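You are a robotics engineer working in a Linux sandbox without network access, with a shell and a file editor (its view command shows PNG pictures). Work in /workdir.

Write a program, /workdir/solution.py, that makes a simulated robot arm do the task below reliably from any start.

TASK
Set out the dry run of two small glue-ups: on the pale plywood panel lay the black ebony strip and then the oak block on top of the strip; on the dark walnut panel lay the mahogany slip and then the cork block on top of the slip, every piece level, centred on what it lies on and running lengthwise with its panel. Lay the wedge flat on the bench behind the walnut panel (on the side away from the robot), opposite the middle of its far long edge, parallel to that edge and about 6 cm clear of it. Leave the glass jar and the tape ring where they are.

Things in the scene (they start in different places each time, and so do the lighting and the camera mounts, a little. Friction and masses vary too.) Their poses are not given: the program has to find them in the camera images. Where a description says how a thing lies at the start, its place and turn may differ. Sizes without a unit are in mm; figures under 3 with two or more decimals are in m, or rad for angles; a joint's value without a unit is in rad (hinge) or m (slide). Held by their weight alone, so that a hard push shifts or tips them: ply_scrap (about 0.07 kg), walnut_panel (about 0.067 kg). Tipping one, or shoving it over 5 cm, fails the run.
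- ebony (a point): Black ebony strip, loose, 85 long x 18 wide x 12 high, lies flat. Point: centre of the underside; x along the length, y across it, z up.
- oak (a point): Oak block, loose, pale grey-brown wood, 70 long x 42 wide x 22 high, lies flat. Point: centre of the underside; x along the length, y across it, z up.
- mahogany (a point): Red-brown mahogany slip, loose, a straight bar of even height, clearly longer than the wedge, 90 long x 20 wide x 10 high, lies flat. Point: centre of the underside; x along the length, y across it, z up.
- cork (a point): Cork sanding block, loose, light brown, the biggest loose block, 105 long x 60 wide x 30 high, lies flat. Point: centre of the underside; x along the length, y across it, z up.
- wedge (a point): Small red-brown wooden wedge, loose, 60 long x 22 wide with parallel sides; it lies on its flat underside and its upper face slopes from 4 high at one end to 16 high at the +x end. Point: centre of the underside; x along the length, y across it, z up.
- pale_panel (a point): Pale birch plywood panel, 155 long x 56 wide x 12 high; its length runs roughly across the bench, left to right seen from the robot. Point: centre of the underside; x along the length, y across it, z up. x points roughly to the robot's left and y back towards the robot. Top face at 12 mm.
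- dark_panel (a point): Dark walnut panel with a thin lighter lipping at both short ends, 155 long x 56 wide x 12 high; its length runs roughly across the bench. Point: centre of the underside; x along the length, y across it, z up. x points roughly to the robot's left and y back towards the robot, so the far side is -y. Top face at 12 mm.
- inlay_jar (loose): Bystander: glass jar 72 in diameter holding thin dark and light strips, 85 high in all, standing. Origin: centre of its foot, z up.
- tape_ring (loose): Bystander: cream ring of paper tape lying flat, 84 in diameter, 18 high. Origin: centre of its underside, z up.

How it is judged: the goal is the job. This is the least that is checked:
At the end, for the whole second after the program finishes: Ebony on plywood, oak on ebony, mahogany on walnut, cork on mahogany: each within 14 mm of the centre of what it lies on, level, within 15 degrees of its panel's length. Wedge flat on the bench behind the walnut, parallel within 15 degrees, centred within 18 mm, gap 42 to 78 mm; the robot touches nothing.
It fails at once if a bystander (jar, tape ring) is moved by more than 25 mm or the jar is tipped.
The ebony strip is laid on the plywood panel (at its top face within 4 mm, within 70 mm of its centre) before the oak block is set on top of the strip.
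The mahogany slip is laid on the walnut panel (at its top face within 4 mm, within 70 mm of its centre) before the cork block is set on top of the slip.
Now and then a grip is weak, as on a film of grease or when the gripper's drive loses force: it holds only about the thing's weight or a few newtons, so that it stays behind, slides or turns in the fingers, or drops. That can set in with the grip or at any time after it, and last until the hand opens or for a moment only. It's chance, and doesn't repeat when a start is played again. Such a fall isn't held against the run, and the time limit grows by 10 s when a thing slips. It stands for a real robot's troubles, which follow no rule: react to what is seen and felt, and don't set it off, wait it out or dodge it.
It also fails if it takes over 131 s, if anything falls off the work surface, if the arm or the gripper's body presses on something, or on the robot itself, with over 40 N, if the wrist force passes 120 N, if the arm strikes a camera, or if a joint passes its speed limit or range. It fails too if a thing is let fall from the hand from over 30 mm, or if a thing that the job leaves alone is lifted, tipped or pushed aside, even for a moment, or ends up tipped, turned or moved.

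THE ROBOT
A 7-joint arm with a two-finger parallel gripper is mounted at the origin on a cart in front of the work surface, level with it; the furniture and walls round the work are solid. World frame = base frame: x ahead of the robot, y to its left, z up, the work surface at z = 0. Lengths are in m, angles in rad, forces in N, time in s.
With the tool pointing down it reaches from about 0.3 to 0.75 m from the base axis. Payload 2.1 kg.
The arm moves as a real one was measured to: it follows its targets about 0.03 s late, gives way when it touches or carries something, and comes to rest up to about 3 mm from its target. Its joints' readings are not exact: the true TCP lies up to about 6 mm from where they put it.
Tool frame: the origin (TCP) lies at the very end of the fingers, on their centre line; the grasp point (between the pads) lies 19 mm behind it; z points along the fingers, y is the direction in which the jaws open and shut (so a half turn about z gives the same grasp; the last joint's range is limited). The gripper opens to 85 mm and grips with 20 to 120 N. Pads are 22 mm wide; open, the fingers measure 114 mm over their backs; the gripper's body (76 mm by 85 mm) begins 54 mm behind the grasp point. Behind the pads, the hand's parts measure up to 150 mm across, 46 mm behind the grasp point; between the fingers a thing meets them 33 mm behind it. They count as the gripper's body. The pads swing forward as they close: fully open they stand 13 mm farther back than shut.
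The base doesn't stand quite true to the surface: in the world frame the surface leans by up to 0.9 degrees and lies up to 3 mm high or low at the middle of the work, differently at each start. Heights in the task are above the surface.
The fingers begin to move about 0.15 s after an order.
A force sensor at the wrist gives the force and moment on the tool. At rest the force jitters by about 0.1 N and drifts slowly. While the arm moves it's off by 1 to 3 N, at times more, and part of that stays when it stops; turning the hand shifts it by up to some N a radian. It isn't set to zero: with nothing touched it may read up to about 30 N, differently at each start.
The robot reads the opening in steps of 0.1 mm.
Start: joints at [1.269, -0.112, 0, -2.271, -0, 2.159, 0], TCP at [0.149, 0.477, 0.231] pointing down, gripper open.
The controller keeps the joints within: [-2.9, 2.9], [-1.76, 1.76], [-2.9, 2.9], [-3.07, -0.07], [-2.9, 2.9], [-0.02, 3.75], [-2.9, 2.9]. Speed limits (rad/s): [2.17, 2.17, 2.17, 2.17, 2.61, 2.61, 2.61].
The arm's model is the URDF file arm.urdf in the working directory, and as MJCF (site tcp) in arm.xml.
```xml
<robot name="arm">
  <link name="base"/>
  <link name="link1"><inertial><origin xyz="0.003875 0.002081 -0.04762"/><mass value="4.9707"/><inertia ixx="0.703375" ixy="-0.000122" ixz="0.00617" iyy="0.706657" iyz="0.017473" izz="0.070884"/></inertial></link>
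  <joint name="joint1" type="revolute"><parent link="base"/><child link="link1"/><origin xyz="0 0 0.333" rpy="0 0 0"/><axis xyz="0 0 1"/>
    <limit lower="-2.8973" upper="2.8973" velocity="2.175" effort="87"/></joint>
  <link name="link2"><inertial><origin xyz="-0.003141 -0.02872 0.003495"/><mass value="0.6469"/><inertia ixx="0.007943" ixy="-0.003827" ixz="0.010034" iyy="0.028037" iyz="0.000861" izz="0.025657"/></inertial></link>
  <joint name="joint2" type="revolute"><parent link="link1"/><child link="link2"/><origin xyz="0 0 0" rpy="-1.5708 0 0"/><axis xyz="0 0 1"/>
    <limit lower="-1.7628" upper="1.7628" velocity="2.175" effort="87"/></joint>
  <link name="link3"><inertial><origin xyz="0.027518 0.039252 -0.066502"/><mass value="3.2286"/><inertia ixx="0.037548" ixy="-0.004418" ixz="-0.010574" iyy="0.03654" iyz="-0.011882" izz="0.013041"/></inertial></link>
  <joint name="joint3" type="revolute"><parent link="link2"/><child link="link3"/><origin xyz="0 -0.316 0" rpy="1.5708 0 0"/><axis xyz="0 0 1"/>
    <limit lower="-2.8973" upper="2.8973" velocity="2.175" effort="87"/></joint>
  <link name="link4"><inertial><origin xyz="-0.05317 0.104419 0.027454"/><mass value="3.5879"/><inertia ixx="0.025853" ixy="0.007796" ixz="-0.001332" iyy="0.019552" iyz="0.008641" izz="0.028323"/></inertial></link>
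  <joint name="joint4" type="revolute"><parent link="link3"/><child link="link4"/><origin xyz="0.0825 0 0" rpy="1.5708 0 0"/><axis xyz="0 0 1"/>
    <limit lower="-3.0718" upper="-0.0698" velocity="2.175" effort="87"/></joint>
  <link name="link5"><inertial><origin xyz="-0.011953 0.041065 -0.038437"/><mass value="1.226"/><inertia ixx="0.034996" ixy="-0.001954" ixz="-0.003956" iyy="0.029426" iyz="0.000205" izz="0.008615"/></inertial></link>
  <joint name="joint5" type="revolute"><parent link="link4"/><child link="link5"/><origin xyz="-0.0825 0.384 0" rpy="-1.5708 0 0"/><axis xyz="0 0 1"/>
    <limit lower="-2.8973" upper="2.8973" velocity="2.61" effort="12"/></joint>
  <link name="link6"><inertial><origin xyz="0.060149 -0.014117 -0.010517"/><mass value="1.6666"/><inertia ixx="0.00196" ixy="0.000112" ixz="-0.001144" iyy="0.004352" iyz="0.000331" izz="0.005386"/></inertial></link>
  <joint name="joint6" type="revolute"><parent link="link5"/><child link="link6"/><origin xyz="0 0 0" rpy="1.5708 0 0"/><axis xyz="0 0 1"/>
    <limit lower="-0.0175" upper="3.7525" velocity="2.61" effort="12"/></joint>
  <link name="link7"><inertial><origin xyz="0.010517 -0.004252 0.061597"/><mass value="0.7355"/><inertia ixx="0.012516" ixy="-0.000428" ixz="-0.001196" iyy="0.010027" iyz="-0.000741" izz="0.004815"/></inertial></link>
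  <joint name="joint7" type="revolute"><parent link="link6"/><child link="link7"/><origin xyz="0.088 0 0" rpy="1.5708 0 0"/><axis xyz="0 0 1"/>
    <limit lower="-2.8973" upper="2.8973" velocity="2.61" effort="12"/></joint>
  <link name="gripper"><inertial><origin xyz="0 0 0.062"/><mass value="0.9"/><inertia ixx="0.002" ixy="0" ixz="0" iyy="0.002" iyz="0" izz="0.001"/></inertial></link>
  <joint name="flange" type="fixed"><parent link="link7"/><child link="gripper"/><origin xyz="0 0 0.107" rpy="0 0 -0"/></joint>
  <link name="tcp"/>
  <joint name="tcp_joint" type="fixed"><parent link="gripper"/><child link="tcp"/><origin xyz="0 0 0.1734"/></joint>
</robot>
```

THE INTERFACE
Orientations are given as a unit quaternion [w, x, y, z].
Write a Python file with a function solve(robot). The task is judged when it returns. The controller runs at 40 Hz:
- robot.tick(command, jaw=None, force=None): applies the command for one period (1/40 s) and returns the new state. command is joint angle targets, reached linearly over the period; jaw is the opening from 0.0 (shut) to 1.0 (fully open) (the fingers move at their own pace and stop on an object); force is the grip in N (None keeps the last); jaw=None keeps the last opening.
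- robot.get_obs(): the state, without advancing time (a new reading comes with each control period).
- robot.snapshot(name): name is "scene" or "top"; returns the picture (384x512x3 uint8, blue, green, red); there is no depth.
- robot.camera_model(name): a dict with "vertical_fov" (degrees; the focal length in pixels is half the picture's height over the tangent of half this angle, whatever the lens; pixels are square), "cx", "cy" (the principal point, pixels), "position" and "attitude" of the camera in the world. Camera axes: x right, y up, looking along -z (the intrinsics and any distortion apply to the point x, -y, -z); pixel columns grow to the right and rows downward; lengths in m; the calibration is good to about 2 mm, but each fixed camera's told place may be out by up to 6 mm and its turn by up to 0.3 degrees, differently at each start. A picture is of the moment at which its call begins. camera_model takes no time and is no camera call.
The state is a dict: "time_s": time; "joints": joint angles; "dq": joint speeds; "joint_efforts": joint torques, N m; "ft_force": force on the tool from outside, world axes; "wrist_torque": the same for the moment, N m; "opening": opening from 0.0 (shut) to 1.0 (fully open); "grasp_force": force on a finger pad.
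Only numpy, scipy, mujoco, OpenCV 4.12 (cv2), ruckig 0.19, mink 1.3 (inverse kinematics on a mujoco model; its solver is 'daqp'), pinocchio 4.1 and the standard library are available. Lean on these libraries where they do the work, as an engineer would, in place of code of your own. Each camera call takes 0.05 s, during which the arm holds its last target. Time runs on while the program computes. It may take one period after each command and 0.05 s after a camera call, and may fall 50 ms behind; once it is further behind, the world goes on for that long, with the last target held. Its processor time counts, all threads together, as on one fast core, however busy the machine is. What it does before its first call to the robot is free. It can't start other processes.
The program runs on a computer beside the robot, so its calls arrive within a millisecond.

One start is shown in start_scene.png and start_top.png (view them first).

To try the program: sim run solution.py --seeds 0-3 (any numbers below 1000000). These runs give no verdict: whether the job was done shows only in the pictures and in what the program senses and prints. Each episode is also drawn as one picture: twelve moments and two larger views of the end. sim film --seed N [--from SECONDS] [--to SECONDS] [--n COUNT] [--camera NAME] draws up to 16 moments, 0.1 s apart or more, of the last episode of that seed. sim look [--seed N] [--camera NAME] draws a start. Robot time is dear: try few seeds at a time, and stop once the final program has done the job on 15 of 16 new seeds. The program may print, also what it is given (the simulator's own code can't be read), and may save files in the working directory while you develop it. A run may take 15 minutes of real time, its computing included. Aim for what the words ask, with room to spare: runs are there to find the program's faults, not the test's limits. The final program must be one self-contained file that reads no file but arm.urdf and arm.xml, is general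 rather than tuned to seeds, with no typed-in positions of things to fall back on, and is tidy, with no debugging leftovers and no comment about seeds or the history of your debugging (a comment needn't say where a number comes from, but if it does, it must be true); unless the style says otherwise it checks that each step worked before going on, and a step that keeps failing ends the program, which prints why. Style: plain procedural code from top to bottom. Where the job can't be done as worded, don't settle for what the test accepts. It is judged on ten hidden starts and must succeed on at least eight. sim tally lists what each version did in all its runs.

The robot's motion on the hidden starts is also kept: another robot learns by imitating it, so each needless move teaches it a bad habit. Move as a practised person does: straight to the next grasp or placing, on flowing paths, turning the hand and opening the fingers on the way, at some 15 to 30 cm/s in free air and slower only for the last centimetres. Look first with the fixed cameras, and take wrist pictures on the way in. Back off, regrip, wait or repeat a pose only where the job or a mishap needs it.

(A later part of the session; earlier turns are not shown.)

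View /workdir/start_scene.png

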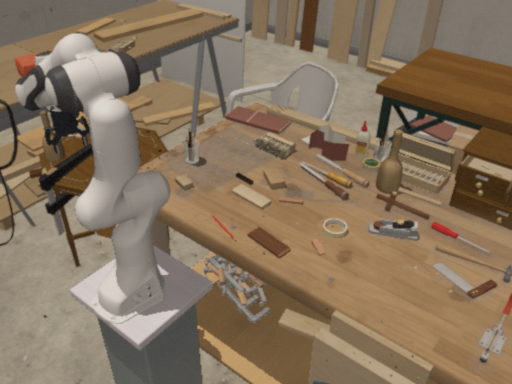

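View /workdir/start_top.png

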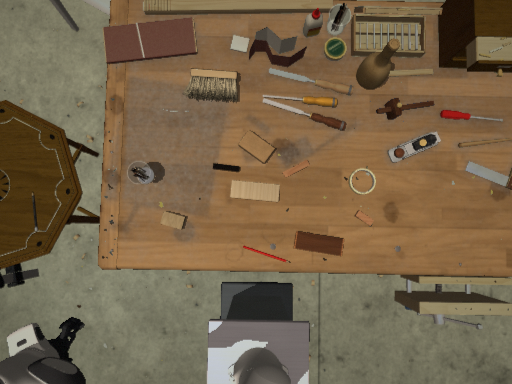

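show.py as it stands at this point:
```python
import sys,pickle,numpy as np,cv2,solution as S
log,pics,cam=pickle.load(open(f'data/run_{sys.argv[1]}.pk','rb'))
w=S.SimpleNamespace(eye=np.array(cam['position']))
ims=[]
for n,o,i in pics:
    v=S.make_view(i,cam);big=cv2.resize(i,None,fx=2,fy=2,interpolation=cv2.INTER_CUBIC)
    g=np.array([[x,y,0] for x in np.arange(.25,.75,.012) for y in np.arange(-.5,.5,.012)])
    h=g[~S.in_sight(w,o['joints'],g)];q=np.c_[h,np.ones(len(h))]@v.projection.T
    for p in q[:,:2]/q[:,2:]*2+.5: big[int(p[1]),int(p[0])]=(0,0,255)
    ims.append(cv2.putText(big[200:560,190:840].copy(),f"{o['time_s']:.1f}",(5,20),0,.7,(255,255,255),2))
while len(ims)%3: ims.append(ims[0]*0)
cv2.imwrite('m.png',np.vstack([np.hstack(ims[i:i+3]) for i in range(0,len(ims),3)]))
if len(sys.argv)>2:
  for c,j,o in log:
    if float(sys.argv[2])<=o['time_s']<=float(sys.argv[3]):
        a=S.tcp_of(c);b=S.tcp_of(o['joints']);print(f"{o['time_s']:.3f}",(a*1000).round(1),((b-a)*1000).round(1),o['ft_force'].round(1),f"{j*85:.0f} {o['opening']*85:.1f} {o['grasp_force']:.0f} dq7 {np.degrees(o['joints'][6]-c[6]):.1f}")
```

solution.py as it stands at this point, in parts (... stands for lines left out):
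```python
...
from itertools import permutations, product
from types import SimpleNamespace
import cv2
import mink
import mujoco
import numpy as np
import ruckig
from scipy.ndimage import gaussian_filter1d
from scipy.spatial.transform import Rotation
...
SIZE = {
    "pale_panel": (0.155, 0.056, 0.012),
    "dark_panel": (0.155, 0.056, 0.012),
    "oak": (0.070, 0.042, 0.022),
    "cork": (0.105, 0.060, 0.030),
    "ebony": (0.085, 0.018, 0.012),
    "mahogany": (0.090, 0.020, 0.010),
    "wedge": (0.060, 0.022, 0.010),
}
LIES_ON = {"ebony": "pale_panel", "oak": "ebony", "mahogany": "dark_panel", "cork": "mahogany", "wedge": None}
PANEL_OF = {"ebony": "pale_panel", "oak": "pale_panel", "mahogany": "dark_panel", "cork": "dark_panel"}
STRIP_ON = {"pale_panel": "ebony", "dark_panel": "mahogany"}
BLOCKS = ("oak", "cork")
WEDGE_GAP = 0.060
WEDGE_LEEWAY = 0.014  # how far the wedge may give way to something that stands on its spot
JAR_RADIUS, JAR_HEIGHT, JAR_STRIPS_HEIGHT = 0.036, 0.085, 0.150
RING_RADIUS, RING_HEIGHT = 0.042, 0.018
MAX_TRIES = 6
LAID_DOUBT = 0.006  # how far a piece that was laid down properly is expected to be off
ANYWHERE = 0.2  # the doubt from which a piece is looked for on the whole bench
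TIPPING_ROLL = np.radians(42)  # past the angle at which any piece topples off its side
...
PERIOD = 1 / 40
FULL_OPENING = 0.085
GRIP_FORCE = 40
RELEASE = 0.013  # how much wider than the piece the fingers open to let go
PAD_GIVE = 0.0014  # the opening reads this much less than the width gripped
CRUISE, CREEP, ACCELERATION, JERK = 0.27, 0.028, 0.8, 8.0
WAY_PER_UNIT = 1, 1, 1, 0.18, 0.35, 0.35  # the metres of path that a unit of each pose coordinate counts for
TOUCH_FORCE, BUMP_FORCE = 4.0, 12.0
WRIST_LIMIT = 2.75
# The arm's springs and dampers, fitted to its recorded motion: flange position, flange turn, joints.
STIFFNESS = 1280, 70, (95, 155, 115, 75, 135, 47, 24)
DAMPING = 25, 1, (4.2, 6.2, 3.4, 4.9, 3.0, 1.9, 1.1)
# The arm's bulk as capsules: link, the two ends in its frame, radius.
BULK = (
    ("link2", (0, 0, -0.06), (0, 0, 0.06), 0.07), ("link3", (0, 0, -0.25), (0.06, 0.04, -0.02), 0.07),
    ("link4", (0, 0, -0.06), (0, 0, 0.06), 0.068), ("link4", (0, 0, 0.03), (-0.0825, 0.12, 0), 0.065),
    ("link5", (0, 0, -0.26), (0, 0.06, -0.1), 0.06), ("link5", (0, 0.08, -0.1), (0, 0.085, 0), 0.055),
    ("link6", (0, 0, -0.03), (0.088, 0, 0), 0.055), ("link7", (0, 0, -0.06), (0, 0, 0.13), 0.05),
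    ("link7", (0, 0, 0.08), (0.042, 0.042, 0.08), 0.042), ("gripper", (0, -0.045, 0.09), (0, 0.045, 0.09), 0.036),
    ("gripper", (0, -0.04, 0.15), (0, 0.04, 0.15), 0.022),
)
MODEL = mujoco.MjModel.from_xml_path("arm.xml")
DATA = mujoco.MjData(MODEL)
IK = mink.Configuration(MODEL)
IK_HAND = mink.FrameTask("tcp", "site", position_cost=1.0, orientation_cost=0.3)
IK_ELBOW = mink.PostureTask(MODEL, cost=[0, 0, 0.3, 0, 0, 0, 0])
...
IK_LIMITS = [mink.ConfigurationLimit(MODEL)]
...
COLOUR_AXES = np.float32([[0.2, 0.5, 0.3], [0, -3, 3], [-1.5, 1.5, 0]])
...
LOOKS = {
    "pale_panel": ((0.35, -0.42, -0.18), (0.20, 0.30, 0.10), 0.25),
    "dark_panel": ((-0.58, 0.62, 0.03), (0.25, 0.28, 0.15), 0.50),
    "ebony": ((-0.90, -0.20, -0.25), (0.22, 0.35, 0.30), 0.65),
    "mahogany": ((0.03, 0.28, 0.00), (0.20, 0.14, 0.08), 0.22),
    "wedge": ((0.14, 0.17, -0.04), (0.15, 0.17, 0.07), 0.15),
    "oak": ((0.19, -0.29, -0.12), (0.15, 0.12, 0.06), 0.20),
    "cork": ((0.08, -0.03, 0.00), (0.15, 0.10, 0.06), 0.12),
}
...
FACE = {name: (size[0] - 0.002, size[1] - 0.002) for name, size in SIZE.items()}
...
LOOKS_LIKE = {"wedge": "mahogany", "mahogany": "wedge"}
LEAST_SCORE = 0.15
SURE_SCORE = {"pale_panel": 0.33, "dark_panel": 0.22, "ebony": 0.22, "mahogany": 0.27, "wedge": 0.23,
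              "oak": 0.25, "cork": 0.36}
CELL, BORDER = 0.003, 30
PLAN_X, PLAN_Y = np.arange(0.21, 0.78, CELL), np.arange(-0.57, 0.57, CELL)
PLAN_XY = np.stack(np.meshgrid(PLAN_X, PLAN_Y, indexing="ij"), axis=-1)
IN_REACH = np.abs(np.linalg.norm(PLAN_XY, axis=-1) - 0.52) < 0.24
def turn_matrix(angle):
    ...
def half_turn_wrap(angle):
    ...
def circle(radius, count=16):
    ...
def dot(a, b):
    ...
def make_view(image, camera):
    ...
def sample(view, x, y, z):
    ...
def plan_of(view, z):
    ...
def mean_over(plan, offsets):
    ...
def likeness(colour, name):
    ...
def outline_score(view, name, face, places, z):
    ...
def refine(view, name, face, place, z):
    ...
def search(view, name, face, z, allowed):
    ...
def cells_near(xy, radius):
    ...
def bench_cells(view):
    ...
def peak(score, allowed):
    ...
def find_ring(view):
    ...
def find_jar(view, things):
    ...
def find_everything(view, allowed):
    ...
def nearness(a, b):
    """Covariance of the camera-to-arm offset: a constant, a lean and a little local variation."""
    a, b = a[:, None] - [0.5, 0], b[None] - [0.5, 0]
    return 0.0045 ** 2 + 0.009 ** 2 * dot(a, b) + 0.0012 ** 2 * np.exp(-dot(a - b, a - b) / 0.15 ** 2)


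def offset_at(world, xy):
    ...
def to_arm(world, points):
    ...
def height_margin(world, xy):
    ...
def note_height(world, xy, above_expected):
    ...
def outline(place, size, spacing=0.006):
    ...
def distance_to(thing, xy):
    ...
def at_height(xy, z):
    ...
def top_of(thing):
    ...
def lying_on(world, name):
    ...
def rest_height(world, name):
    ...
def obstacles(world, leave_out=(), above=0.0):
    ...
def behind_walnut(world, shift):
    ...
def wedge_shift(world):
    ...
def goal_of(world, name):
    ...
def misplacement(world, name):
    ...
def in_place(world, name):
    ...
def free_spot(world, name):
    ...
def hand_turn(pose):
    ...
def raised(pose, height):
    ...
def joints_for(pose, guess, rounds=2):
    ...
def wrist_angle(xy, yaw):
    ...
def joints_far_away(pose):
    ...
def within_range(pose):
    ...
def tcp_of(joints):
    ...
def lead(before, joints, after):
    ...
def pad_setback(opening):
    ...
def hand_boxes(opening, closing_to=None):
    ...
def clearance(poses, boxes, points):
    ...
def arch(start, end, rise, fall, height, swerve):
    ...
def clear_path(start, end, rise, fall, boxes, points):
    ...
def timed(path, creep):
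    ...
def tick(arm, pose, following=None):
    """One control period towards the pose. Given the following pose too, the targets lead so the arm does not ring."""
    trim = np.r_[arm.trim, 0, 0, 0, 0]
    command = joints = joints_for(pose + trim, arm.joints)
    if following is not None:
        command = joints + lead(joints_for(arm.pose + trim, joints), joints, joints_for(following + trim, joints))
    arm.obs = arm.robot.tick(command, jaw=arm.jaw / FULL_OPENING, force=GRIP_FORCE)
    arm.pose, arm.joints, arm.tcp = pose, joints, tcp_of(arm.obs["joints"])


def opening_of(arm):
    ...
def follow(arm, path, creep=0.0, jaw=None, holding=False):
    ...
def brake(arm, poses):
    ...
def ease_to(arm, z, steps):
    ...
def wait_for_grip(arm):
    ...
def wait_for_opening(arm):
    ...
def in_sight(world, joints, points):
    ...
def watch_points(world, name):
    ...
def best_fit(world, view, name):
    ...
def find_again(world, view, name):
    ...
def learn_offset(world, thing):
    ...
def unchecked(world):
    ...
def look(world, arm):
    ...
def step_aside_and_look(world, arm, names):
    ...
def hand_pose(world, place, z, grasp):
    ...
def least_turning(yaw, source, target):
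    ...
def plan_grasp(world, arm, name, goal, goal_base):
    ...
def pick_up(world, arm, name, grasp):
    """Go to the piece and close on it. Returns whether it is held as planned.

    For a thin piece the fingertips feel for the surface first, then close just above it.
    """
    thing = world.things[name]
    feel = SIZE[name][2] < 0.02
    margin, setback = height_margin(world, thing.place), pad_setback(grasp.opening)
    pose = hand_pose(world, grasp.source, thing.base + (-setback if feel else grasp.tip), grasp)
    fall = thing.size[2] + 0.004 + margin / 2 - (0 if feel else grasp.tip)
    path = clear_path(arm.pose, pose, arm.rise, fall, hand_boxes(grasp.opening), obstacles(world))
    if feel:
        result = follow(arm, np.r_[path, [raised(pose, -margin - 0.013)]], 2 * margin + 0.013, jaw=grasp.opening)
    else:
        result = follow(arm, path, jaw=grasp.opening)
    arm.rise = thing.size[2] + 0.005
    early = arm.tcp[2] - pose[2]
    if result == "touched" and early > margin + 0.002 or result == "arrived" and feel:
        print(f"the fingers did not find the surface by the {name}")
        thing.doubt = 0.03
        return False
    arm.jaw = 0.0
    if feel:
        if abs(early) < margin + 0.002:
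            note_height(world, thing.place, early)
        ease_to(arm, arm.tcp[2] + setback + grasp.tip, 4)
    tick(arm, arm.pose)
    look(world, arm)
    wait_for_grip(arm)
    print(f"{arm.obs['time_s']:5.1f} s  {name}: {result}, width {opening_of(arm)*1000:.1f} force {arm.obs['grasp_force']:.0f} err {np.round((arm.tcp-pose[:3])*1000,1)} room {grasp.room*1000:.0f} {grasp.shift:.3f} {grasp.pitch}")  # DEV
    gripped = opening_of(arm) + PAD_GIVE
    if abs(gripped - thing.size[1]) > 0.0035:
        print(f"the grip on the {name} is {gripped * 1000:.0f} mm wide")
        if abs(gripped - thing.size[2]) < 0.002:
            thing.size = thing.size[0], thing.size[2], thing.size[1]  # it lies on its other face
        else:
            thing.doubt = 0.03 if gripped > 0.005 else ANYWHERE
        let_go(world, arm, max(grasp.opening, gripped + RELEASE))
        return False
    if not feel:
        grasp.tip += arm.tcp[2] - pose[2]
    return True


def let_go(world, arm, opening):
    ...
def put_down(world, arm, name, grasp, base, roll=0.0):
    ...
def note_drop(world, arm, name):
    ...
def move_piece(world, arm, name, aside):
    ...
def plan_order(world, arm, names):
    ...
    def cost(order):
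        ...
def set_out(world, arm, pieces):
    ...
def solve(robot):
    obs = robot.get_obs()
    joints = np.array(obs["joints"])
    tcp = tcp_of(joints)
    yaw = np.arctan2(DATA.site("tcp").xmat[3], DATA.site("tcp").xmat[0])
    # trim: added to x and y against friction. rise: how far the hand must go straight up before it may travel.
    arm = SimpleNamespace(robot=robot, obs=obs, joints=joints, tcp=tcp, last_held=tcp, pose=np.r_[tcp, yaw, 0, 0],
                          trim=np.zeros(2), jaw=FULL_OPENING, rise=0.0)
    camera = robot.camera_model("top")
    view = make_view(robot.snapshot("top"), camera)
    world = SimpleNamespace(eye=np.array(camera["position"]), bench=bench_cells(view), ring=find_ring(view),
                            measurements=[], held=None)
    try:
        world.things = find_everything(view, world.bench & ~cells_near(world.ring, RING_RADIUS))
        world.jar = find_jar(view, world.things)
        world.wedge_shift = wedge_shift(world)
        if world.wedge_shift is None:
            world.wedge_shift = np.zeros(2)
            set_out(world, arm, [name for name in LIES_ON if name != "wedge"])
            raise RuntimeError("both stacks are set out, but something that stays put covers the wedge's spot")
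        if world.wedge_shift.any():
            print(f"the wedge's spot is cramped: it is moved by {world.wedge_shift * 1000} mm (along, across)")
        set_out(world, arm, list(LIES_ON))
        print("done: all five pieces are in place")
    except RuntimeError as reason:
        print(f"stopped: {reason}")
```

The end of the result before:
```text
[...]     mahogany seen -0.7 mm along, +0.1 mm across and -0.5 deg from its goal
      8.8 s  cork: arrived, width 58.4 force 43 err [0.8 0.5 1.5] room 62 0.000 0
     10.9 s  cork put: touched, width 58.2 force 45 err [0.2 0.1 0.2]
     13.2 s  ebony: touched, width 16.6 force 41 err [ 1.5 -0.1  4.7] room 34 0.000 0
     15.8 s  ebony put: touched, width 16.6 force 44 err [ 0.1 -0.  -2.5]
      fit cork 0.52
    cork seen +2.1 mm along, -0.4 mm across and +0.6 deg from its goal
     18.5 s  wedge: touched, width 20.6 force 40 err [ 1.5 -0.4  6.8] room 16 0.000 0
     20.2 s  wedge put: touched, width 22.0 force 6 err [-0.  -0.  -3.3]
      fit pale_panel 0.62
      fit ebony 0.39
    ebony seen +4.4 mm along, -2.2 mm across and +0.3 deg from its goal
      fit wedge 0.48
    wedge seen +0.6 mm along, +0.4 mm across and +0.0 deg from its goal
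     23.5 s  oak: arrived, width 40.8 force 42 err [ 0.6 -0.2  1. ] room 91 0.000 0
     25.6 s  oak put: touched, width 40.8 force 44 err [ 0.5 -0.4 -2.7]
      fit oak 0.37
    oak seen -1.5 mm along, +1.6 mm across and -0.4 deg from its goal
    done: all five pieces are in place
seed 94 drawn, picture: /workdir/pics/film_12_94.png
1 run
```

```bash
cd /workdir; python3 show.py 33536 21.1 21.9; sim film --seed 153 --from 13.2 --to 16.2 --n 12
```

View /workdir/m.png

View /workdir/pics/film_11_153.png

```text
21.117 [504.3 151.9  39.7] [ 2.2 -0.3  5. ] [-37.   11.7  27.8] 0 40.4 46 dq7 0.2
21.142 [503.7 152.3  38.5] [ 2.7 -0.7  6.2] [-36.7  11.7  28.1] 0 40.4 46 dq7 0.1
21.167 [503.3 152.6  37.3] [ 3.1 -0.8  7.2] [-36.6  11.3  29. ] 0 40.4 46 dq7 0.1
21.192 [503.  152.7  36.3] [ 3.3 -0.7  7.9] [-36.8  12.1  30. ] 0 40.4 46 dq7 0.1
21.217 [502.7 152.7  35.3] [ 3.4 -0.4  8.3] [-36.8  13.4  29.9] 0 40.4 47 dq7 0.1
21.242 [502.4 152.7  34.5] [3.5 0.1 8.4] [-36.4  14.3  30.6] 0 40.4 47 dq7 0.1
21.267 [502.2 152.6  33.8] [3.6 0.7 8.3] [-36.3  13.9  30.6] 0 40.4 47 dq7 0.1
21.292 [502.  152.5  33.1] [3.6 1.3 8.1] [-36.6  14.5  29.9] 0 40.4 47 dq7 0.1
21.317 [501.8 152.3  32.4] [3.6 1.8 7.8] [-36.5  14.8  30.9] 0 40.4 48 dq7 0.1
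21.342 [501.6 152.1  31.7] [3.6 2.1 7.5] [-36.8  14.7  30.3] 0 40.4 48 dq7 0.1
21.367 [501.4 151.9  31. ] [3.5 2.3 7.3] [-36.6  14.8  29.7] 0 40.4 48 dq7 0.2
21.392 [501.3 151.7  30.3] [3.4 2.4 7.1] [-36.9  14.7  30.4] 0 40.4 49 dq7 0.2
21.417 [501.2 151.5  29.6] [3.3 2.5 6.9] [-36.4  14.5  30.4] 0 40.4 49 dq7 0.2
21.442 [501.1 151.3  28.9] [3.2 2.4 6.9] [-36.7  14.5  30.6] 0 40.4 49 dq7 0.2
21.467 [501.  151.1  28.2] [3.1 2.4 7. ] [-37.1  14.3  30.7] 0 40.4 49 dq7 0.2
21.492 [501.  150.9  27.5] [3.  2.4 7.1] [-37.1  14.6  30.7] 0 40.4 50 dq7 0.2
21.517 [500.9 150.8  26.8] [3.1 2.4 7.5] [-39.8  14.   41.4] 0 40.4 51 dq7 0.3
21.542 [500.7 150.6  31.1] [3.6 2.5 3.5] [-37.1  14.3  28.8] 55 40.4 50 dq7 0.3
21.567 [500.7 150.6  34.6] [3.7 2.4 0.4] [-36.   14.   24.2] 55 40.4 49 dq7 0.3
21.592 [500.7 150.6  34.6] [3.6 2.1 0.9] [-35.8  13.3  21.3] 55 40.4 49 dq7 0.3
21.617 [500.7 150.6  34.6] [3.2 1.7 1.3] [-36.   12.9  19.7] 55 40.4 48 dq7 0.3
21.642 [500.7 150.6  34.6] [2.5 1.1 1.3] [-36.4  12.3  19.2] 55 40.4 48 dq7 0.3
21.667 [500.7 150.6  34.6] [1.9 0.6 1.1] [-37.4  12.3  19.9] 55 40.4 49 dq7 0.3
21.692 [500.7 150.6  34.6] [1.5 0.3 0.8] [-36.6  12.   17.8] 55 42.8 0 dq7 0.2
21.717 [500.7 150.6  34.6] [ 1.  -0.   0.5] [-36.7  12.1  17.2] 55 46.2 0 dq7 0.2
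21.742 [500.7 150.6  34.6] [ 0.5 -0.3  0.1] [-37.  12.  17.] 55 49.8 0 dq7 0.2
21.767 [500.7 150.6  34.6] [ 0.1 -0.4 -0.1] [-37.3  12.1  17.3] 55 53.4 0 dq7 0.2
21.792 [500.7 150.6  34.7] [-0.2 -0.5 -0.4] [-37.2  12.3  17. ] 55 54.7 0 dq7 0.2
21.817 [500.7 150.6  34.9] [-0.2 -0.5 -0.7] [-36.9  12.1  17.3] 55 55.0 0 dq7 0.2
21.842 [500.6 150.6  35.4] [-0.1 -0.4 -1.1] [-36.8  12.3  17.5] 55 55.0 0 dq7 0.2
21.867 [500.6 150.6  36.1] [ 0.1 -0.4 -1.7] [-36.7  12.3  17.1] 55 55.0 0 dq7 0.2
21.892 [500.5 150.6  37.2] [ 0.4 -0.3 -2.6] [-36.6  12.   16.7] 55 55.0 0 dq7 0.2
picture: /workdir/pics/part_1_153.png
```

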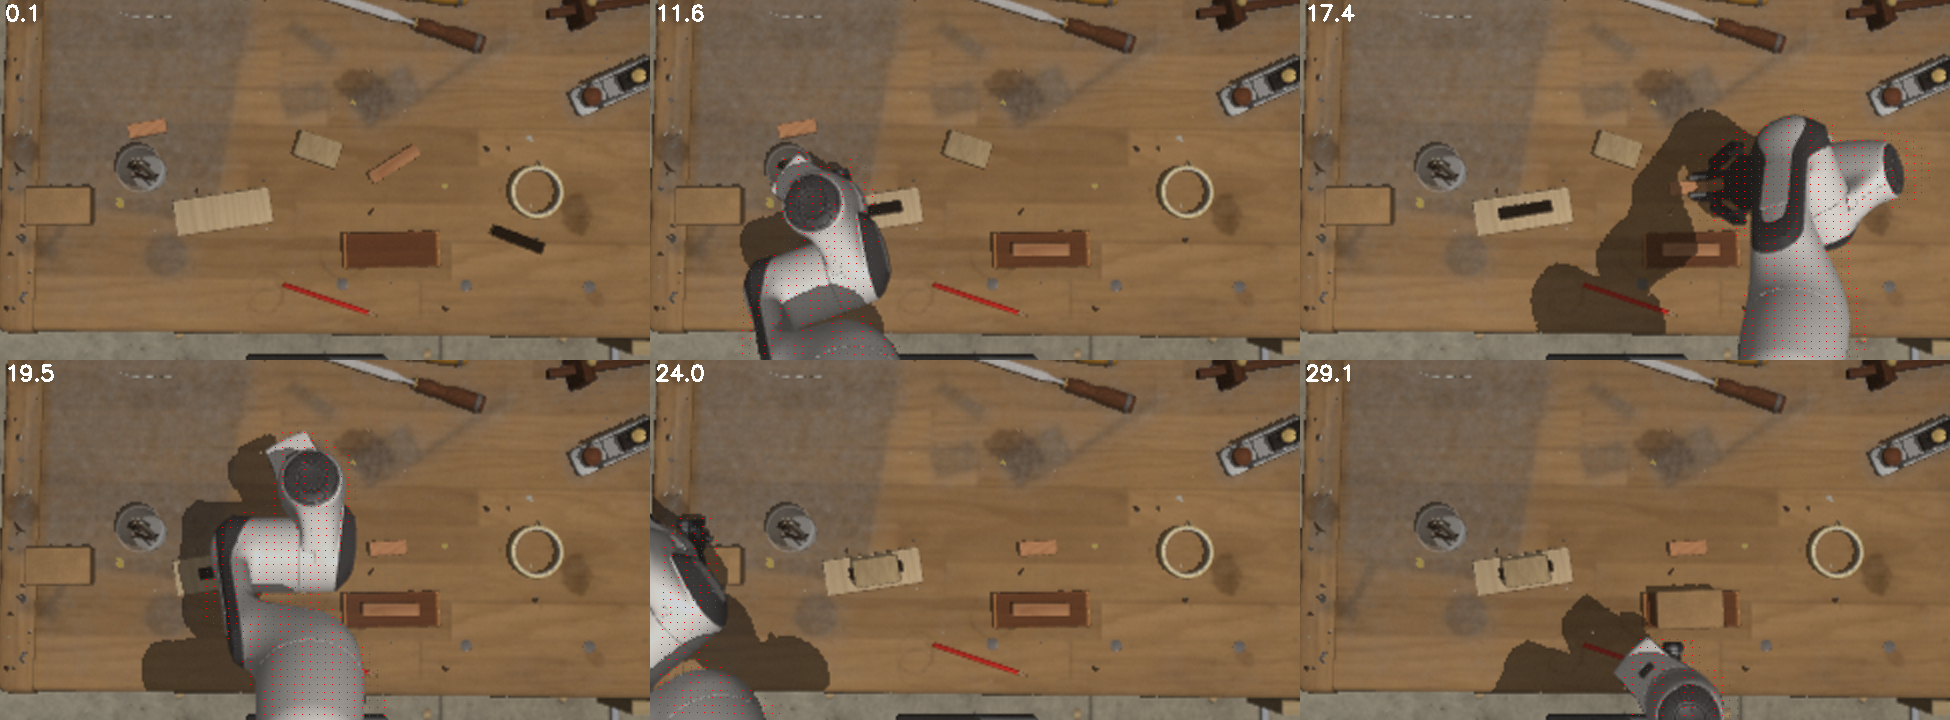

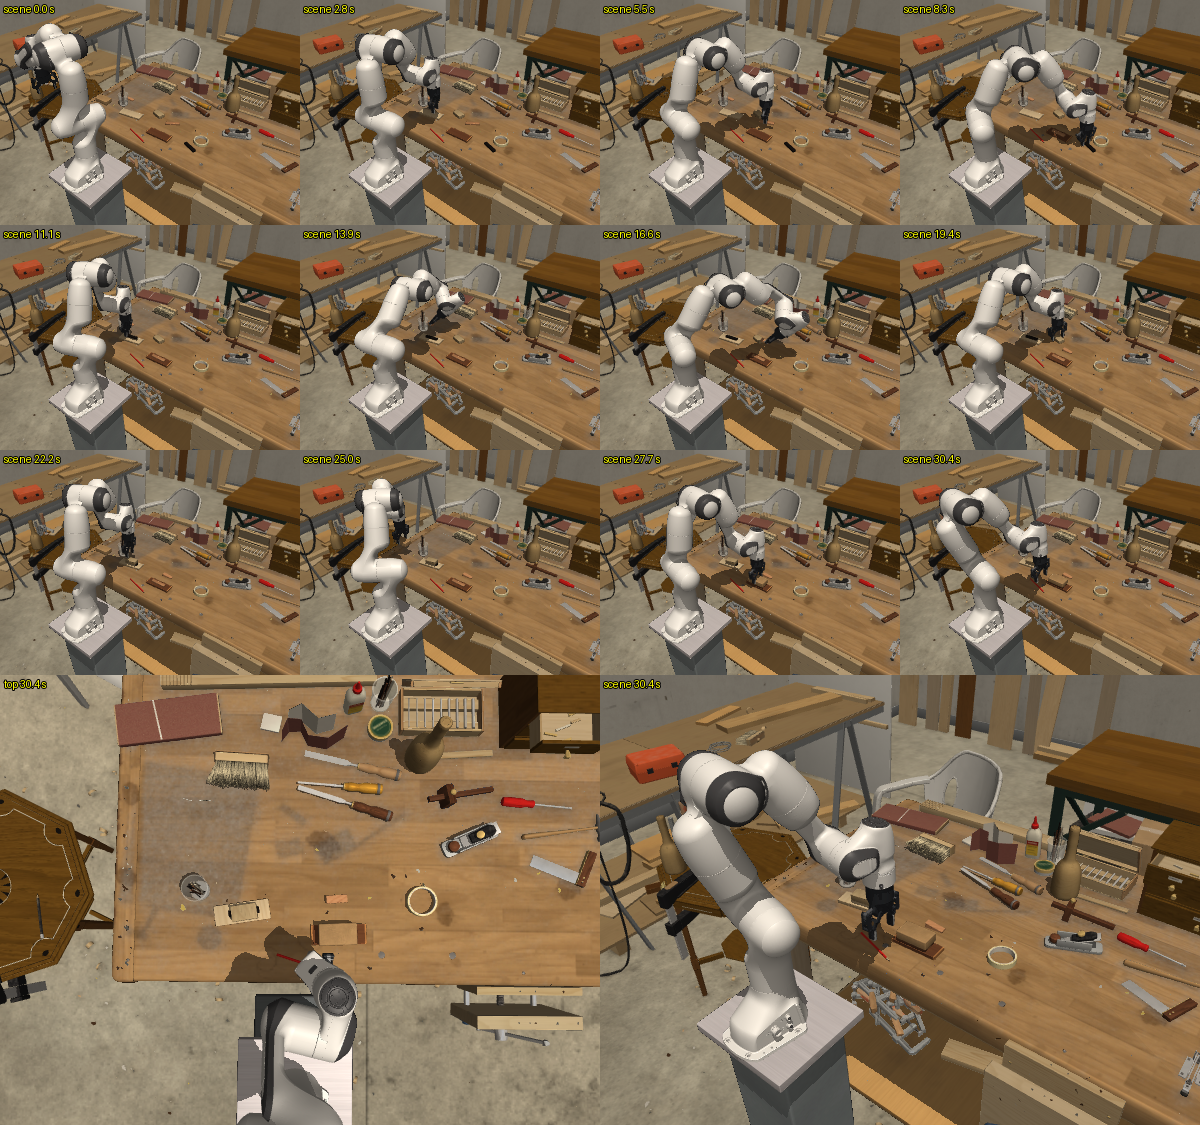

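```bash
cd /workdir; python3 show.py 33536 19.7 21.13
```

```text
19.717 [602.9   5.1   4.7] [-0.5 -0.6  0. ] [-36.5  11.8  17.2] 0 51.2 0 dq7 -0.1
19.742 [602.9   5.1   4.7] [-0.5 -0.6  0.1] [-36.7  11.8  17.5] 0 47.5 0 dq7 -0.1
19.767 [602.9   5.1   4.7] [-0.4 -0.6  0.1] [-36.4  11.9  17.3] 0 43.7 0 dq7 -0.1
19.792 [602.9   5.1   4.7] [-0.2 -0.6  0.4] [-38.2  11.6  20. ] 0 40.9 40 dq7 -0.1
19.817 [602.9   5.1   4.7] [ 0.3 -0.6  1. ] [-36.5  12.3  17.8] 0 40.9 41 dq7 -0.1
19.842 [602.9   5.1   4.8] [ 0.6 -0.6  1.1] [-35.7  12.2  17.6] 0 40.9 41 dq7 -0.1
19.867 [602.9   5.1   5. ] [ 0.6 -0.6  0.8] [-36.1  11.9  17.3] 0 40.9 41 dq7 -0.1
19.892 [602.8   5.1   5.5] [ 0.5 -0.6  0.2] [-36.2  12.   16.9] 0 40.9 41 dq7 -0.1
19.917 [602.8   5.1   6.2] [ 0.4 -0.6 -0.8] [-36.5  12.1  16.3] 0 40.9 41 dq7 -0.1
19.942 [602.7   5.1   7.3] [ 0.5 -0.6 -2. ] [-37.   12.   16.3] 0 40.9 41 dq7 -0.1
19.967 [602.6   5.1   8.7] [ 0.6 -0.6 -3.3] [-36.5  12.   16.2] 0 40.9 41 dq7 -0.1
19.992 [602.4   5.2  10.5] [ 0.9 -0.7 -4.6] [-36.7  12.1  15.5] 0 40.8 44 dq7 -0.1
20.017 [602.3   5.3  12.6] [ 1.3 -0.8 -5.8] [-36.5  11.9  15.3] 0 40.8 44 dq7 -0.1
20.042 [602.    5.5  15. ] [ 1.7 -1.  -6.8] [-36.5  12.2  15. ] 0 40.8 43 dq7 -0.1
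20.067 [601.6   5.8  17.8] [ 2.2 -1.3 -7.6] [-36.3  11.9  14.5] 0 41.4 16 dq7 -0.1
20.092 [601.1   6.5  20.9] [ 2.8 -1.7 -8.1] [-35.9  11.1  14.6] 0 41.7 8 dq7 -0.1
20.117 [600.4   7.4  24.4] [ 3.5 -2.4 -8.4] [-35.9  11.5  14.6] 0 41.7 8 dq7 -0.1
20.142 [599.3   8.8  28.1] [ 4.3 -3.2 -8.3] [-35.7  11.1  14.6] 0 41.7 7 dq7 -0.0
20.167 [598.   10.7  31.8] [ 5.1 -4.1 -7.8] [-35.8  10.8  15.3] 0 41.7 6 dq7 -0.0
20.192 [596.3  13.   35.5] [ 5.8 -4.9 -6.9] [-35.5  10.9  15.1] 0 41.7 6 dq7 -0.0
20.217 [594.4  15.7  38.9] [ 6.4 -5.6 -5.6] [-34.9  10.9  16.7] 0 41.7 6 dq7 -0.0
20.242 [592.3  18.7  42. ] [ 6.8 -6.  -4.1] [-35.4  11.2  17.1] 0 41.7 6 dq7 -0.0
20.267 [590.   21.9  44.8] [ 6.9 -6.  -2.7] [-35.8  11.3  17.6] 0 41.7 5 dq7 0.0
20.292 [587.6  25.4  47.4] [ 6.8 -5.7 -1.4] [-35.6  11.8  18.3] 0 41.7 5 dq7 0.1
20.317 [585.1  29.2  49.8] [ 6.5 -5.3 -0.5] [-36.1  11.9  18.1] 0 40.4 45 dq7 0.1
20.342 [582.4  33.3  51.9] [ 6.2 -4.8  0. ] [-36.6  11.8  18.1] 0 40.4 45 dq7 0.2
20.367 [579.5  37.7  53.8] [ 5.8 -4.4  0.2] [-35.7  11.3  17.8] 0 40.4 45 dq7 0.2
20.392 [576.4  42.3  55.4] [ 5.3 -4.1  0.1] [-36.2  12.2  17.8] 0 40.4 45 dq7 0.2
20.417 [573.3  47.1  56.7] [ 4.8 -3.8 -0. ] [-36.3  12.   17.3] 0 40.4 45 dq7 0.3
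20.442 [570.1  52.   57.6] [ 4.5 -3.7 -0.2] [-35.7  12.2  17.3] 0 40.4 45 dq7 0.3
20.467 [566.8  56.9  58.4] [ 4.4 -3.6 -0.3] [-36.2  12.1  17. ] 0 40.4 45 dq7 0.3
20.492 [563.5  61.9  58.9] [ 4.4 -3.6 -0.5] [-35.9  12.2  16.6] 0 40.4 45 dq7 0.3
20.517 [560.2  66.9  59.3] [ 4.5 -3.6 -0.7] [-36.4  11.9  16.5] 0 40.4 45 dq7 0.3
20.542 [556.9  72.   59.7] [ 4.6 -3.6 -0.9] [-35.8  11.8  17. ] 0 40.4 45 dq7 0.3
20.567 [553.5  77.   59.9] [ 4.7 -3.6 -1. ] [-36.5  12.2  16.9] 0 40.4 45 dq7 0.3
20.592 [550.2  82.1  60. ] [ 4.7 -3.7 -1.1] [-35.1  12.2  16.6] 0 40.4 45 dq7 0.3
20.617 [546.9  87.1  60. ] [ 4.6 -3.7 -1.1] [-35.5  12.1  17.5] 0 40.4 45 dq7 0.2
20.642 [543.5  92.2  59.9] [ 4.5 -3.7 -1. ] [-35.6  12.2  17. ] 0 40.4 45 dq7 0.2
20.667 [540.2  97.2  59.7] [ 4.4 -3.7 -0.9] [-36.1  12.1  16.8] 0 40.4 45 dq7 0.2
20.692 [536.9 102.3  59.4] [ 4.3 -3.7 -0.7] [-36.3  12.1  17.1] 0 40.4 45 dq7 0.2
20.717 [533.6 107.3  59. ] [ 4.2 -3.6 -0.5] [-35.7  12.3  17.2] 0 40.4 45 dq7 0.2
20.742 [530.4 112.2  58.5] [ 4.  -3.5 -0.2] [-37.1  12.4  16.9] 0 40.4 45 dq7 0.2
20.767 [527.2 117.   57.9] [ 3.8 -3.3  0.1] [-36.9  12.5  17. ] 0 40.4 45 dq7 0.2
20.792 [524.2 121.6  57.1] [ 3.5 -2.9  0.4] [-37.4  12.5  17.4] 0 40.4 45 dq7 0.3
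20.817 [521.4 125.9  56.2] [ 3.1 -2.4  0.6] [-37.3  12.8  17.3] 0 40.4 45 dq7 0.3
20.842 [518.8 129.9  55.1] [ 2.6 -1.9  0.9] [-36.6  13.5  17.7] 0 40.4 45 dq7 0.3
20.867 [516.4 133.7  53.8] [ 2.1 -1.2  1.2] [-36.9  13.   17.8] 0 40.4 45 dq7 0.3
20.892 [514.2 137.1  52.3] [ 1.6 -0.7  1.5] [-37.1  12.6  18.2] 0 40.4 45 dq7 0.4
20.917 [512.3 140.1  50.7] [ 1.1 -0.1  1.7] [-37.   13.4  17.5] 0 40.4 45 dq7 0.4
20.942 [510.7 142.8  48.9] [0.5 0.4 2. ] [-37.5  13.2  17.9] 0 40.4 45 dq7 0.4
20.967 [509.3 144.9  47.2] [-0.2  0.9  2.2] [-38.1  12.4  17.2] 0 40.4 45 dq7 0.4
20.992 [508.3 146.7  45.6] [-0.8  1.2  2.2] [-37.6  13.   16.9] 0 40.4 45 dq7 0.4
21.017 [507.4 148.1  44.2] [-1.1  1.4  2. ] [-38.1  11.8  21.3] 0 40.4 46 dq7 0.4
21.042 [506.6 149.3  43. ] [-0.7  1.3  2.1] [-38.8  11.   26.2] 0 40.4 46 dq7 0.3
21.067 [505.8 150.4  42. ] [0.3 0.8 2.7] [-38.2  11.9  27. ] 0 40.4 46 dq7 0.3
21.092 [505.  151.3  40.9] [1.4 0.3 3.8] [-37.7  11.4  27.1] 0 40.4 46 dq7 0.3
21.117 [504.3 151.9  39.7] [ 2.2 -0.3  5. ] [-37.   11.7  27.8] 0 40.4 46 dq7 0.2
```

```bash
cd /workdir; python3 - <<'E'
s=open('solution.py').read()
def rep(a,b):
    global s
    assert a in s,a
    s=s.replace(a,b,1)
rep("if abs(early) < margin + 0.002:","if abs(early) < margin + 0.002 and abs(grasp.pitch) < 0.3 and not thing.moved_at:")
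rep("0.0012 ** 2 * np.exp","0.0016 ** 2 * np.exp")
rep("    arm.obs = arm.robot.tick(command,","    arm.command = np.clip(command, arm.command - MAX_JOINT_STEP, arm.command + MAX_JOINT_STEP)\n    arm.obs = arm.robot.tick(arm.command,")
rep("WRIST_LIMIT = 2.75\n","WRIST_LIMIT = 2.75\nMAX_JOINT_STEP = 0.8 * PERIOD * np.array([2.17, 2.17, 2.17, 2.17, 2.61, 2.61, 2.61])\n")
rep('''joints=joints, tcp=tcp, last_held=tcp, pose=np.r_[tcp, yaw, 0, 0],
                          trim''','''joints=joints, command=joints, tcp=tcp, last_held=tcp,
                          pose=np.r_[tcp, yaw, 0, 0], trim''')
open('solution.py','w').write(s)
E
cat > drop.py <<'E'

_follow,_tick0=follow,_R.tick
_st=dict(at=None,n=0,done=set(),rng=None)
def follow(arm,path,creep=0.0,jaw=None,holding=False):
    if _st['rng'] is None: _st['rng']=np.random.default_rng(int(abs(arm.obs['ft_force'][0])*1000))
    w=round(opening_of(arm)*500)
    if holding and len(_st['done'])<5 and not any(abs(w-k)<.6 for k in _st['done']):
        _st['done'].add(w);n=timed(path,creep)[1];f=_st['rng'].uniform(.2,.9)
        _st.update(at=max(int(n*f)-6,1),n=0,w=opening_of(arm));print(f'HARNESS drop at {f:.2f}')
    r=_follow(arm,path,creep,jaw,holding);_st['at']=None;return r
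def _tk(s,c,jaw=None,force=None):
    if _st['at'] is not None:
        _st['n']+=1
        if 0<=_st['n']-_st['at']<6: jaw=(_st['w']+.003)/.085
    return _tick0(s,c,jaw,force)
_R.tick=_tk
E
cat solution.py wrap.py drop.py > devdrop.py; sim run devdrop.py --seeds 200-202 | grep -v "peaks_"
```

```text
seed 200: ran (49.64 s, 0.92 s of it while the program computed)
  peaks (forces smoothed over 0.04 s; joint_speed as a share of its limit): {'wrist_N': 8.81, 'joint_speed': 0.52}
  printed:
    tag 69112
      4.5 s  wedge: touched, width 20.4 force 40 err [ 1.5 -0.  10.3] room 40 0.000 0
    HARNESS drop at 0.43
    the wedge slipped out of the fingers
      fit wedge 0.46
    wedge seen -122.5 mm along, +68.1 mm across and -1.2 deg from its goal
      fit ebony 0.4
    ebony seen -259.6 mm along, -242.1 mm across and -17.1 deg from its goal
      9.1 s  wedge: touched, width 20.4 force 39 err [ 1.5 -0.1  5.5] room 40 0.000 0
     10.7 s  wedge put: touched, width 20.4 force 40 err [ 0.6 -0.2 -0.6]
     12.7 s  ebony: touched, width 16.6 force 41 err [ 1.6 -0.4  5.8] room 56 0.000 0
    HARNESS drop at 0.81
    the ebony slipped out of the fingers
      fit pale_panel 0.37
      fit ebony 0.35
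    ebony seen -21.9 mm along, -15.5 mm across and -3.9 deg from its goal
      fit wedge 0.43
    wedge seen -0.2 mm along, -2.8 mm across and -3.2 deg from its goal
     18.1 s  ebony: touched, width 16.7 force 40 err [1.6 0.3 1.7] room 157 0.000 0
     19.3 s  ebony put: touched, width 16.7 force 44 err [-0.2 -0.1 -3.6]
      fit pale_panel 0.61
      fit ebony 0.3
    ebony seen -1.1 mm along, +2.7 mm across and +1.4 deg from its goal
     21.5 s  oak: arrived, width 40.6 force 42 err [0.6 0.4 1.1] room 55 0.000 0
    HARNESS drop at 0.59
    the oak slipped out of the fingers
      fit oak 0.39
    oak seen +96.3 mm along, +17.7 mm across and -10.4 deg from its goal
     27.1 s  mahogany: touched, width 18.5 force 40 err [1.4 0.5 5.4] room 87 0.000 0
    HARNESS drop at 0.84
    the mahogany slipped out of the fingers
      fit dark_panel 0.4
      fit mahogany 0.63
    mahogany seen +23.7 mm along, -6.7 mm across and -0.5 deg from its goal
      fit ebony 0.35
    ebony seen +0.5 mm along, +3.6 mm across and +1.9 deg from its goal
      fit wedge 0.45
    wedge seen -1.0 mm along, -3.2 mm across and -2.5 deg from its goal
     32.7 s  mahogany: touched, width 18.5 force 39 err [ 1.5 -0.4  2.3] room 136 0.000 0
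     33.8 s  mahogany put: touched, width 18.5 force 42 err [-0.1  0.1 -3.1]
      fit dark_panel 0.44
      fit mahogany 0.58
    mahogany seen -0.3 mm along, -0.0 mm across and -1.5 deg from its goal
     36.1 s  cork: arrived, width 58.4 force 43 err [ 0.6 -0.7  1.5] room 42 0.000 0
    HARNESS drop at 0.27
    the cork slipped out of the fingers
      fit cork 0.63
    cork seen -215.7 mm along, -25.0 mm across and +5.8 deg from its goal
     40.8 s  cork: arrived, width 58.4 force 43 err [ 0.8 -0.4  1.3] room 38 0.000 0
     42.7 s  cork put: touched, width 58.4 force 43 err [ 0.5 -0.2 -1.5]
      fit cork 0.63
    cork seen -0.0 mm along, +0.7 mm across and +0.3 deg from its goal
     45.7 s  oak: arrived, width 41.3 force 40 err [0.4 0.2 0.7] room 8 0.009 0
     47.1 s  oak put: touched, width 41.3 force 41 err [-0.2  0.1 -0.9]
      fit oak 0.47
    oak seen -3.8 mm along, +2.0 mm across and +2.7 deg from its goal
    done: all five pieces are in place
seed 201: ran (49.85 s, 0.95 s of it while the program computed)
  peaks (forces smoothed over 0.04 s; joint_speed as a share of its limit): {'wrist_N': 8.77, 'joint_speed': 0.51}
  printed:
    tag 85552
      4.7 s  wedge: touched, width 20.6 force 40 err [1.5 0.  5.5] room 40 0.000 0
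    HARNESS drop at 0.75
    the wedge slipped out of the fingers
      fit dark_panel 0.38
      fit wedge 0.35
    wedge seen -16.9 mm along, +15.2 mm across and +4.5 deg from its goal
     10.1 s  wedge: touched, width 20.6 force 40 err [ 1.4 -0.3  3.7] room 40 0.000 0
     11.2 s  wedge put: touched, width 20.6 force 43 err [ 0.   0.2 -2.4]
     13.2 s  mahogany: touched, width 18.5 force 40 err [ 1.5 -0.3  3.9] room 58 0.000 0
    HARNESS drop at 0.24
    the mahogany slipped out of the fingers
      fit mahogany 0.46
    mahogany seen +0.7 mm along, -208.9 mm across and +11.0 deg from its goal
      fit wedge 0.34
    wedge seen +0.0 mm along, +0.0 mm across and +0.5 deg from its goal
     17.5 s  mahogany: touched, width 18.5 force 40 err [ 1.4 -0.2  5.2] room 57 0.000 0
     19.3 s  mahogany put: touched, width 18.5 force 41 err [-0.1  0.  -2.4]
      fit mahogany 0.52
    mahogany seen -0.7 mm along, -0.3 mm across and +0.0 deg from its goal
     21.9 s  ebony: touched, width 16.6 force 41 err [ 1.2 -1.   1.3] room 62 0.000 0
    HARNESS drop at 0.72
    the ebony slipped out of the fingers
      fit dark_panel 0.39
      fit ebony 0.35
    ebony seen -116.6 mm along, +12.0 mm across and -2.8 deg from its goal
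     27.5 s  cork: arrived, width 58.5 force 43 err [1.  0.1 1.4] room 83 0.000 0
    HARNESS drop at 0.62
    the cork slipped out of the fingers
      fit pale_panel 0.47
      fit cork 0.61
    cork seen +130.9 mm along, -82.8 mm across and -3.0 deg from its goal
      fit ebony 0.39
    ebony seen -116.8 mm along, +12.8 mm across and -2.3 deg from its goal
      fit mahogany 0.53
    mahogany seen -0.7 mm along, -0.6 mm across and -0.8 deg from its goal
      fit wedge 0.33
    wedge seen +1.4 mm along, +0.3 mm across and -0.3 deg from its goal
     33.1 s  cork: arrived, width 58.5 force 43 err [0.9 0.1 1.5] room 14 0.000 0
     34.6 s  cork put: touched, width 58.5 force 47 err [-0.3  0.  -0.9]
      fit cork 0.63
    cork seen +0.4 mm along, +0.7 mm across and +0.9 deg from its goal
     36.9 s  ebony: touched, width 16.8 force 43 err [ 1.1 -0.   4.3] room 26 0.000 0
     38.4 s  ebony put: touched, width 16.8 force 43 err [ 0.1 -0.  -0.7]
      fit pale_panel 0.53
      fit ebony 0.39
    ebony seen +1.7 mm along, +0.6 mm across and -0.3 deg from its goal
     40.7 s  oak: arrived, width 40.8 force 43 err [0.6 0.5 1.1] room 17 0.000 0
    HARNESS drop at 0.68
    the oak slipped out of the fingers
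      fit oak 0.46
    oak seen +103.0 mm along, +6.1 mm across and +9.2 deg from its goal
      fit ebony 0.29
    ebony seen -0.1 mm along, +1.3 mm across and +2.2 deg from its goal
     45.8 s  oak: arrived, width 40.9 force 43 err [0.  0.1 0.6] room 12 0.000 0
     47.3 s  oak put: touched, width 40.9 force 44 err [-0.   0.1 -0.9]
      fit oak 0.31
    oak seen -4.6 mm along, +0.9 mm across and +2.3 deg from its goal
    done: all five pieces are in place
seed 202: ran (43.43 s, 0.86 s of it while the program computed)
  peaks (forces smoothed over 0.04 s; joint_speed as a share of its limit): {'wrist_N': 10.07, 'joint_speed': 0.53}
  printed:
    tag 56084
      3.4 s  mahogany: touched, width 18.5 force 39 err [1.4 0.8 5.4] room 87 0.000 0
    HARNESS drop at 0.43
    the mahogany slipped out of the fingers
      fit mahogany 0.54
    mahogany seen +285.0 mm along, +18.0 mm across and -23.9 deg from its goal
      8.3 s  mahogany: touched, width 18.5 force 39 err [1.5 0.4 4.7] room 87 0.000 0
     10.7 s  mahogany put: touched, width 20.1 force 6 err [ 0.3 -0.1 -4.3]
      fit mahogany 0.35
    mahogany seen -0.3 mm along, -4.2 mm across and +2.3 deg from its goal
     12.9 s  ebony: touched, width 16.6 force 41 err [ 1.6 -0.2  3.3] room 56 0.000 0
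    HARNESS drop at 0.89
     14.3 s  ebony put: touched, width 10.1 force 6 err [ 1.  -0.2  9.4]
      fit dark_panel 0.49
     16.9 s  wedge: touched, width 20.6 force 40 err [1.5 0.4 5.7] room 30 0.000 0
    HARNESS drop at 0.45
    the wedge slipped out of the fingers
      fit pale_panel 0.57
      fit wedge 0.45
    wedge seen -176.5 mm along, +74.9 mm across and -15.2 deg from its goal
      fit ebony 0.32
    ebony seen -4.2 mm along, +6.0 mm across and +1.7 deg from its goal
      fit oak 0.59
    oak seen +2.7 mm along, -258.4 mm across and -28.5 deg from its goal
     21.5 s  cork: arrived, width 58.5 force 43 err [ 0.6 -0.4  1.3] room 27 0.000 0
    HARNESS drop at 0.32
    the cork slipped out of the fingers
      fit cork 0.54
    cork seen -150.9 mm along, +71.0 mm across and -25.1 deg from its goal
      fit dark_panel 0.5
     26.1 s  oak: arrived, width 40.8 force 42 err [0.7 0.1 1. ] room 23 0.000 0
    HARNESS drop at 0.30
    the oak slipped out of the fingers
      fit oak 0.58
    oak seen -5.4 mm along, -225.5 mm across and -2.7 deg from its goal
      fit wedge 0.36
    wedge seen -178.3 mm along, +68.2 mm across and +2.3 deg from its goal
     30.8 s  oak: arrived, width 40.8 force 42 err [0.7 0.1 1. ] room 7 0.018 0
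     32.6 s  oak put: touched, width 40.8 force 44 err [-0.1 -0.1 -0.9]
     34.9 s  wedge: touched, width 20.4 force 40 err [1.6 0.1 5.8] room 40 0.000 0
     36.5 s  wedge put: touched, width 20.6 force 42 err [ 0.1 -0.  -0.2]
      fit wedge 0.44
    wedge seen +0.2 mm along, +1.0 mm across and -2.2 deg from its goal
      fit oak 0.48
    oak seen -1.6 mm along, -0.0 mm across and +2.3 deg from its goal
     38.8 s  cork: arrived, width 58.5 force 43 err [ 0.9 -0.7  1.4] room 18 0.000 0
     40.5 s  cork put: touched, width 58.5 force 45 err [ 0.1 -0.  -0.7]
      fit cork 0.56
    cork seen -0.7 mm along, -0.2 mm across and +0.0 deg from its goal
    done: all five pieces are in place
seed 200 drawn, picture: /workdir/pics/film_15_200.png
seed 201 drawn, picture: /workdir/pics/film_15_201.png
seed 202 drawn, picture: /workdir/pics/film_15_202.png
3 run
```

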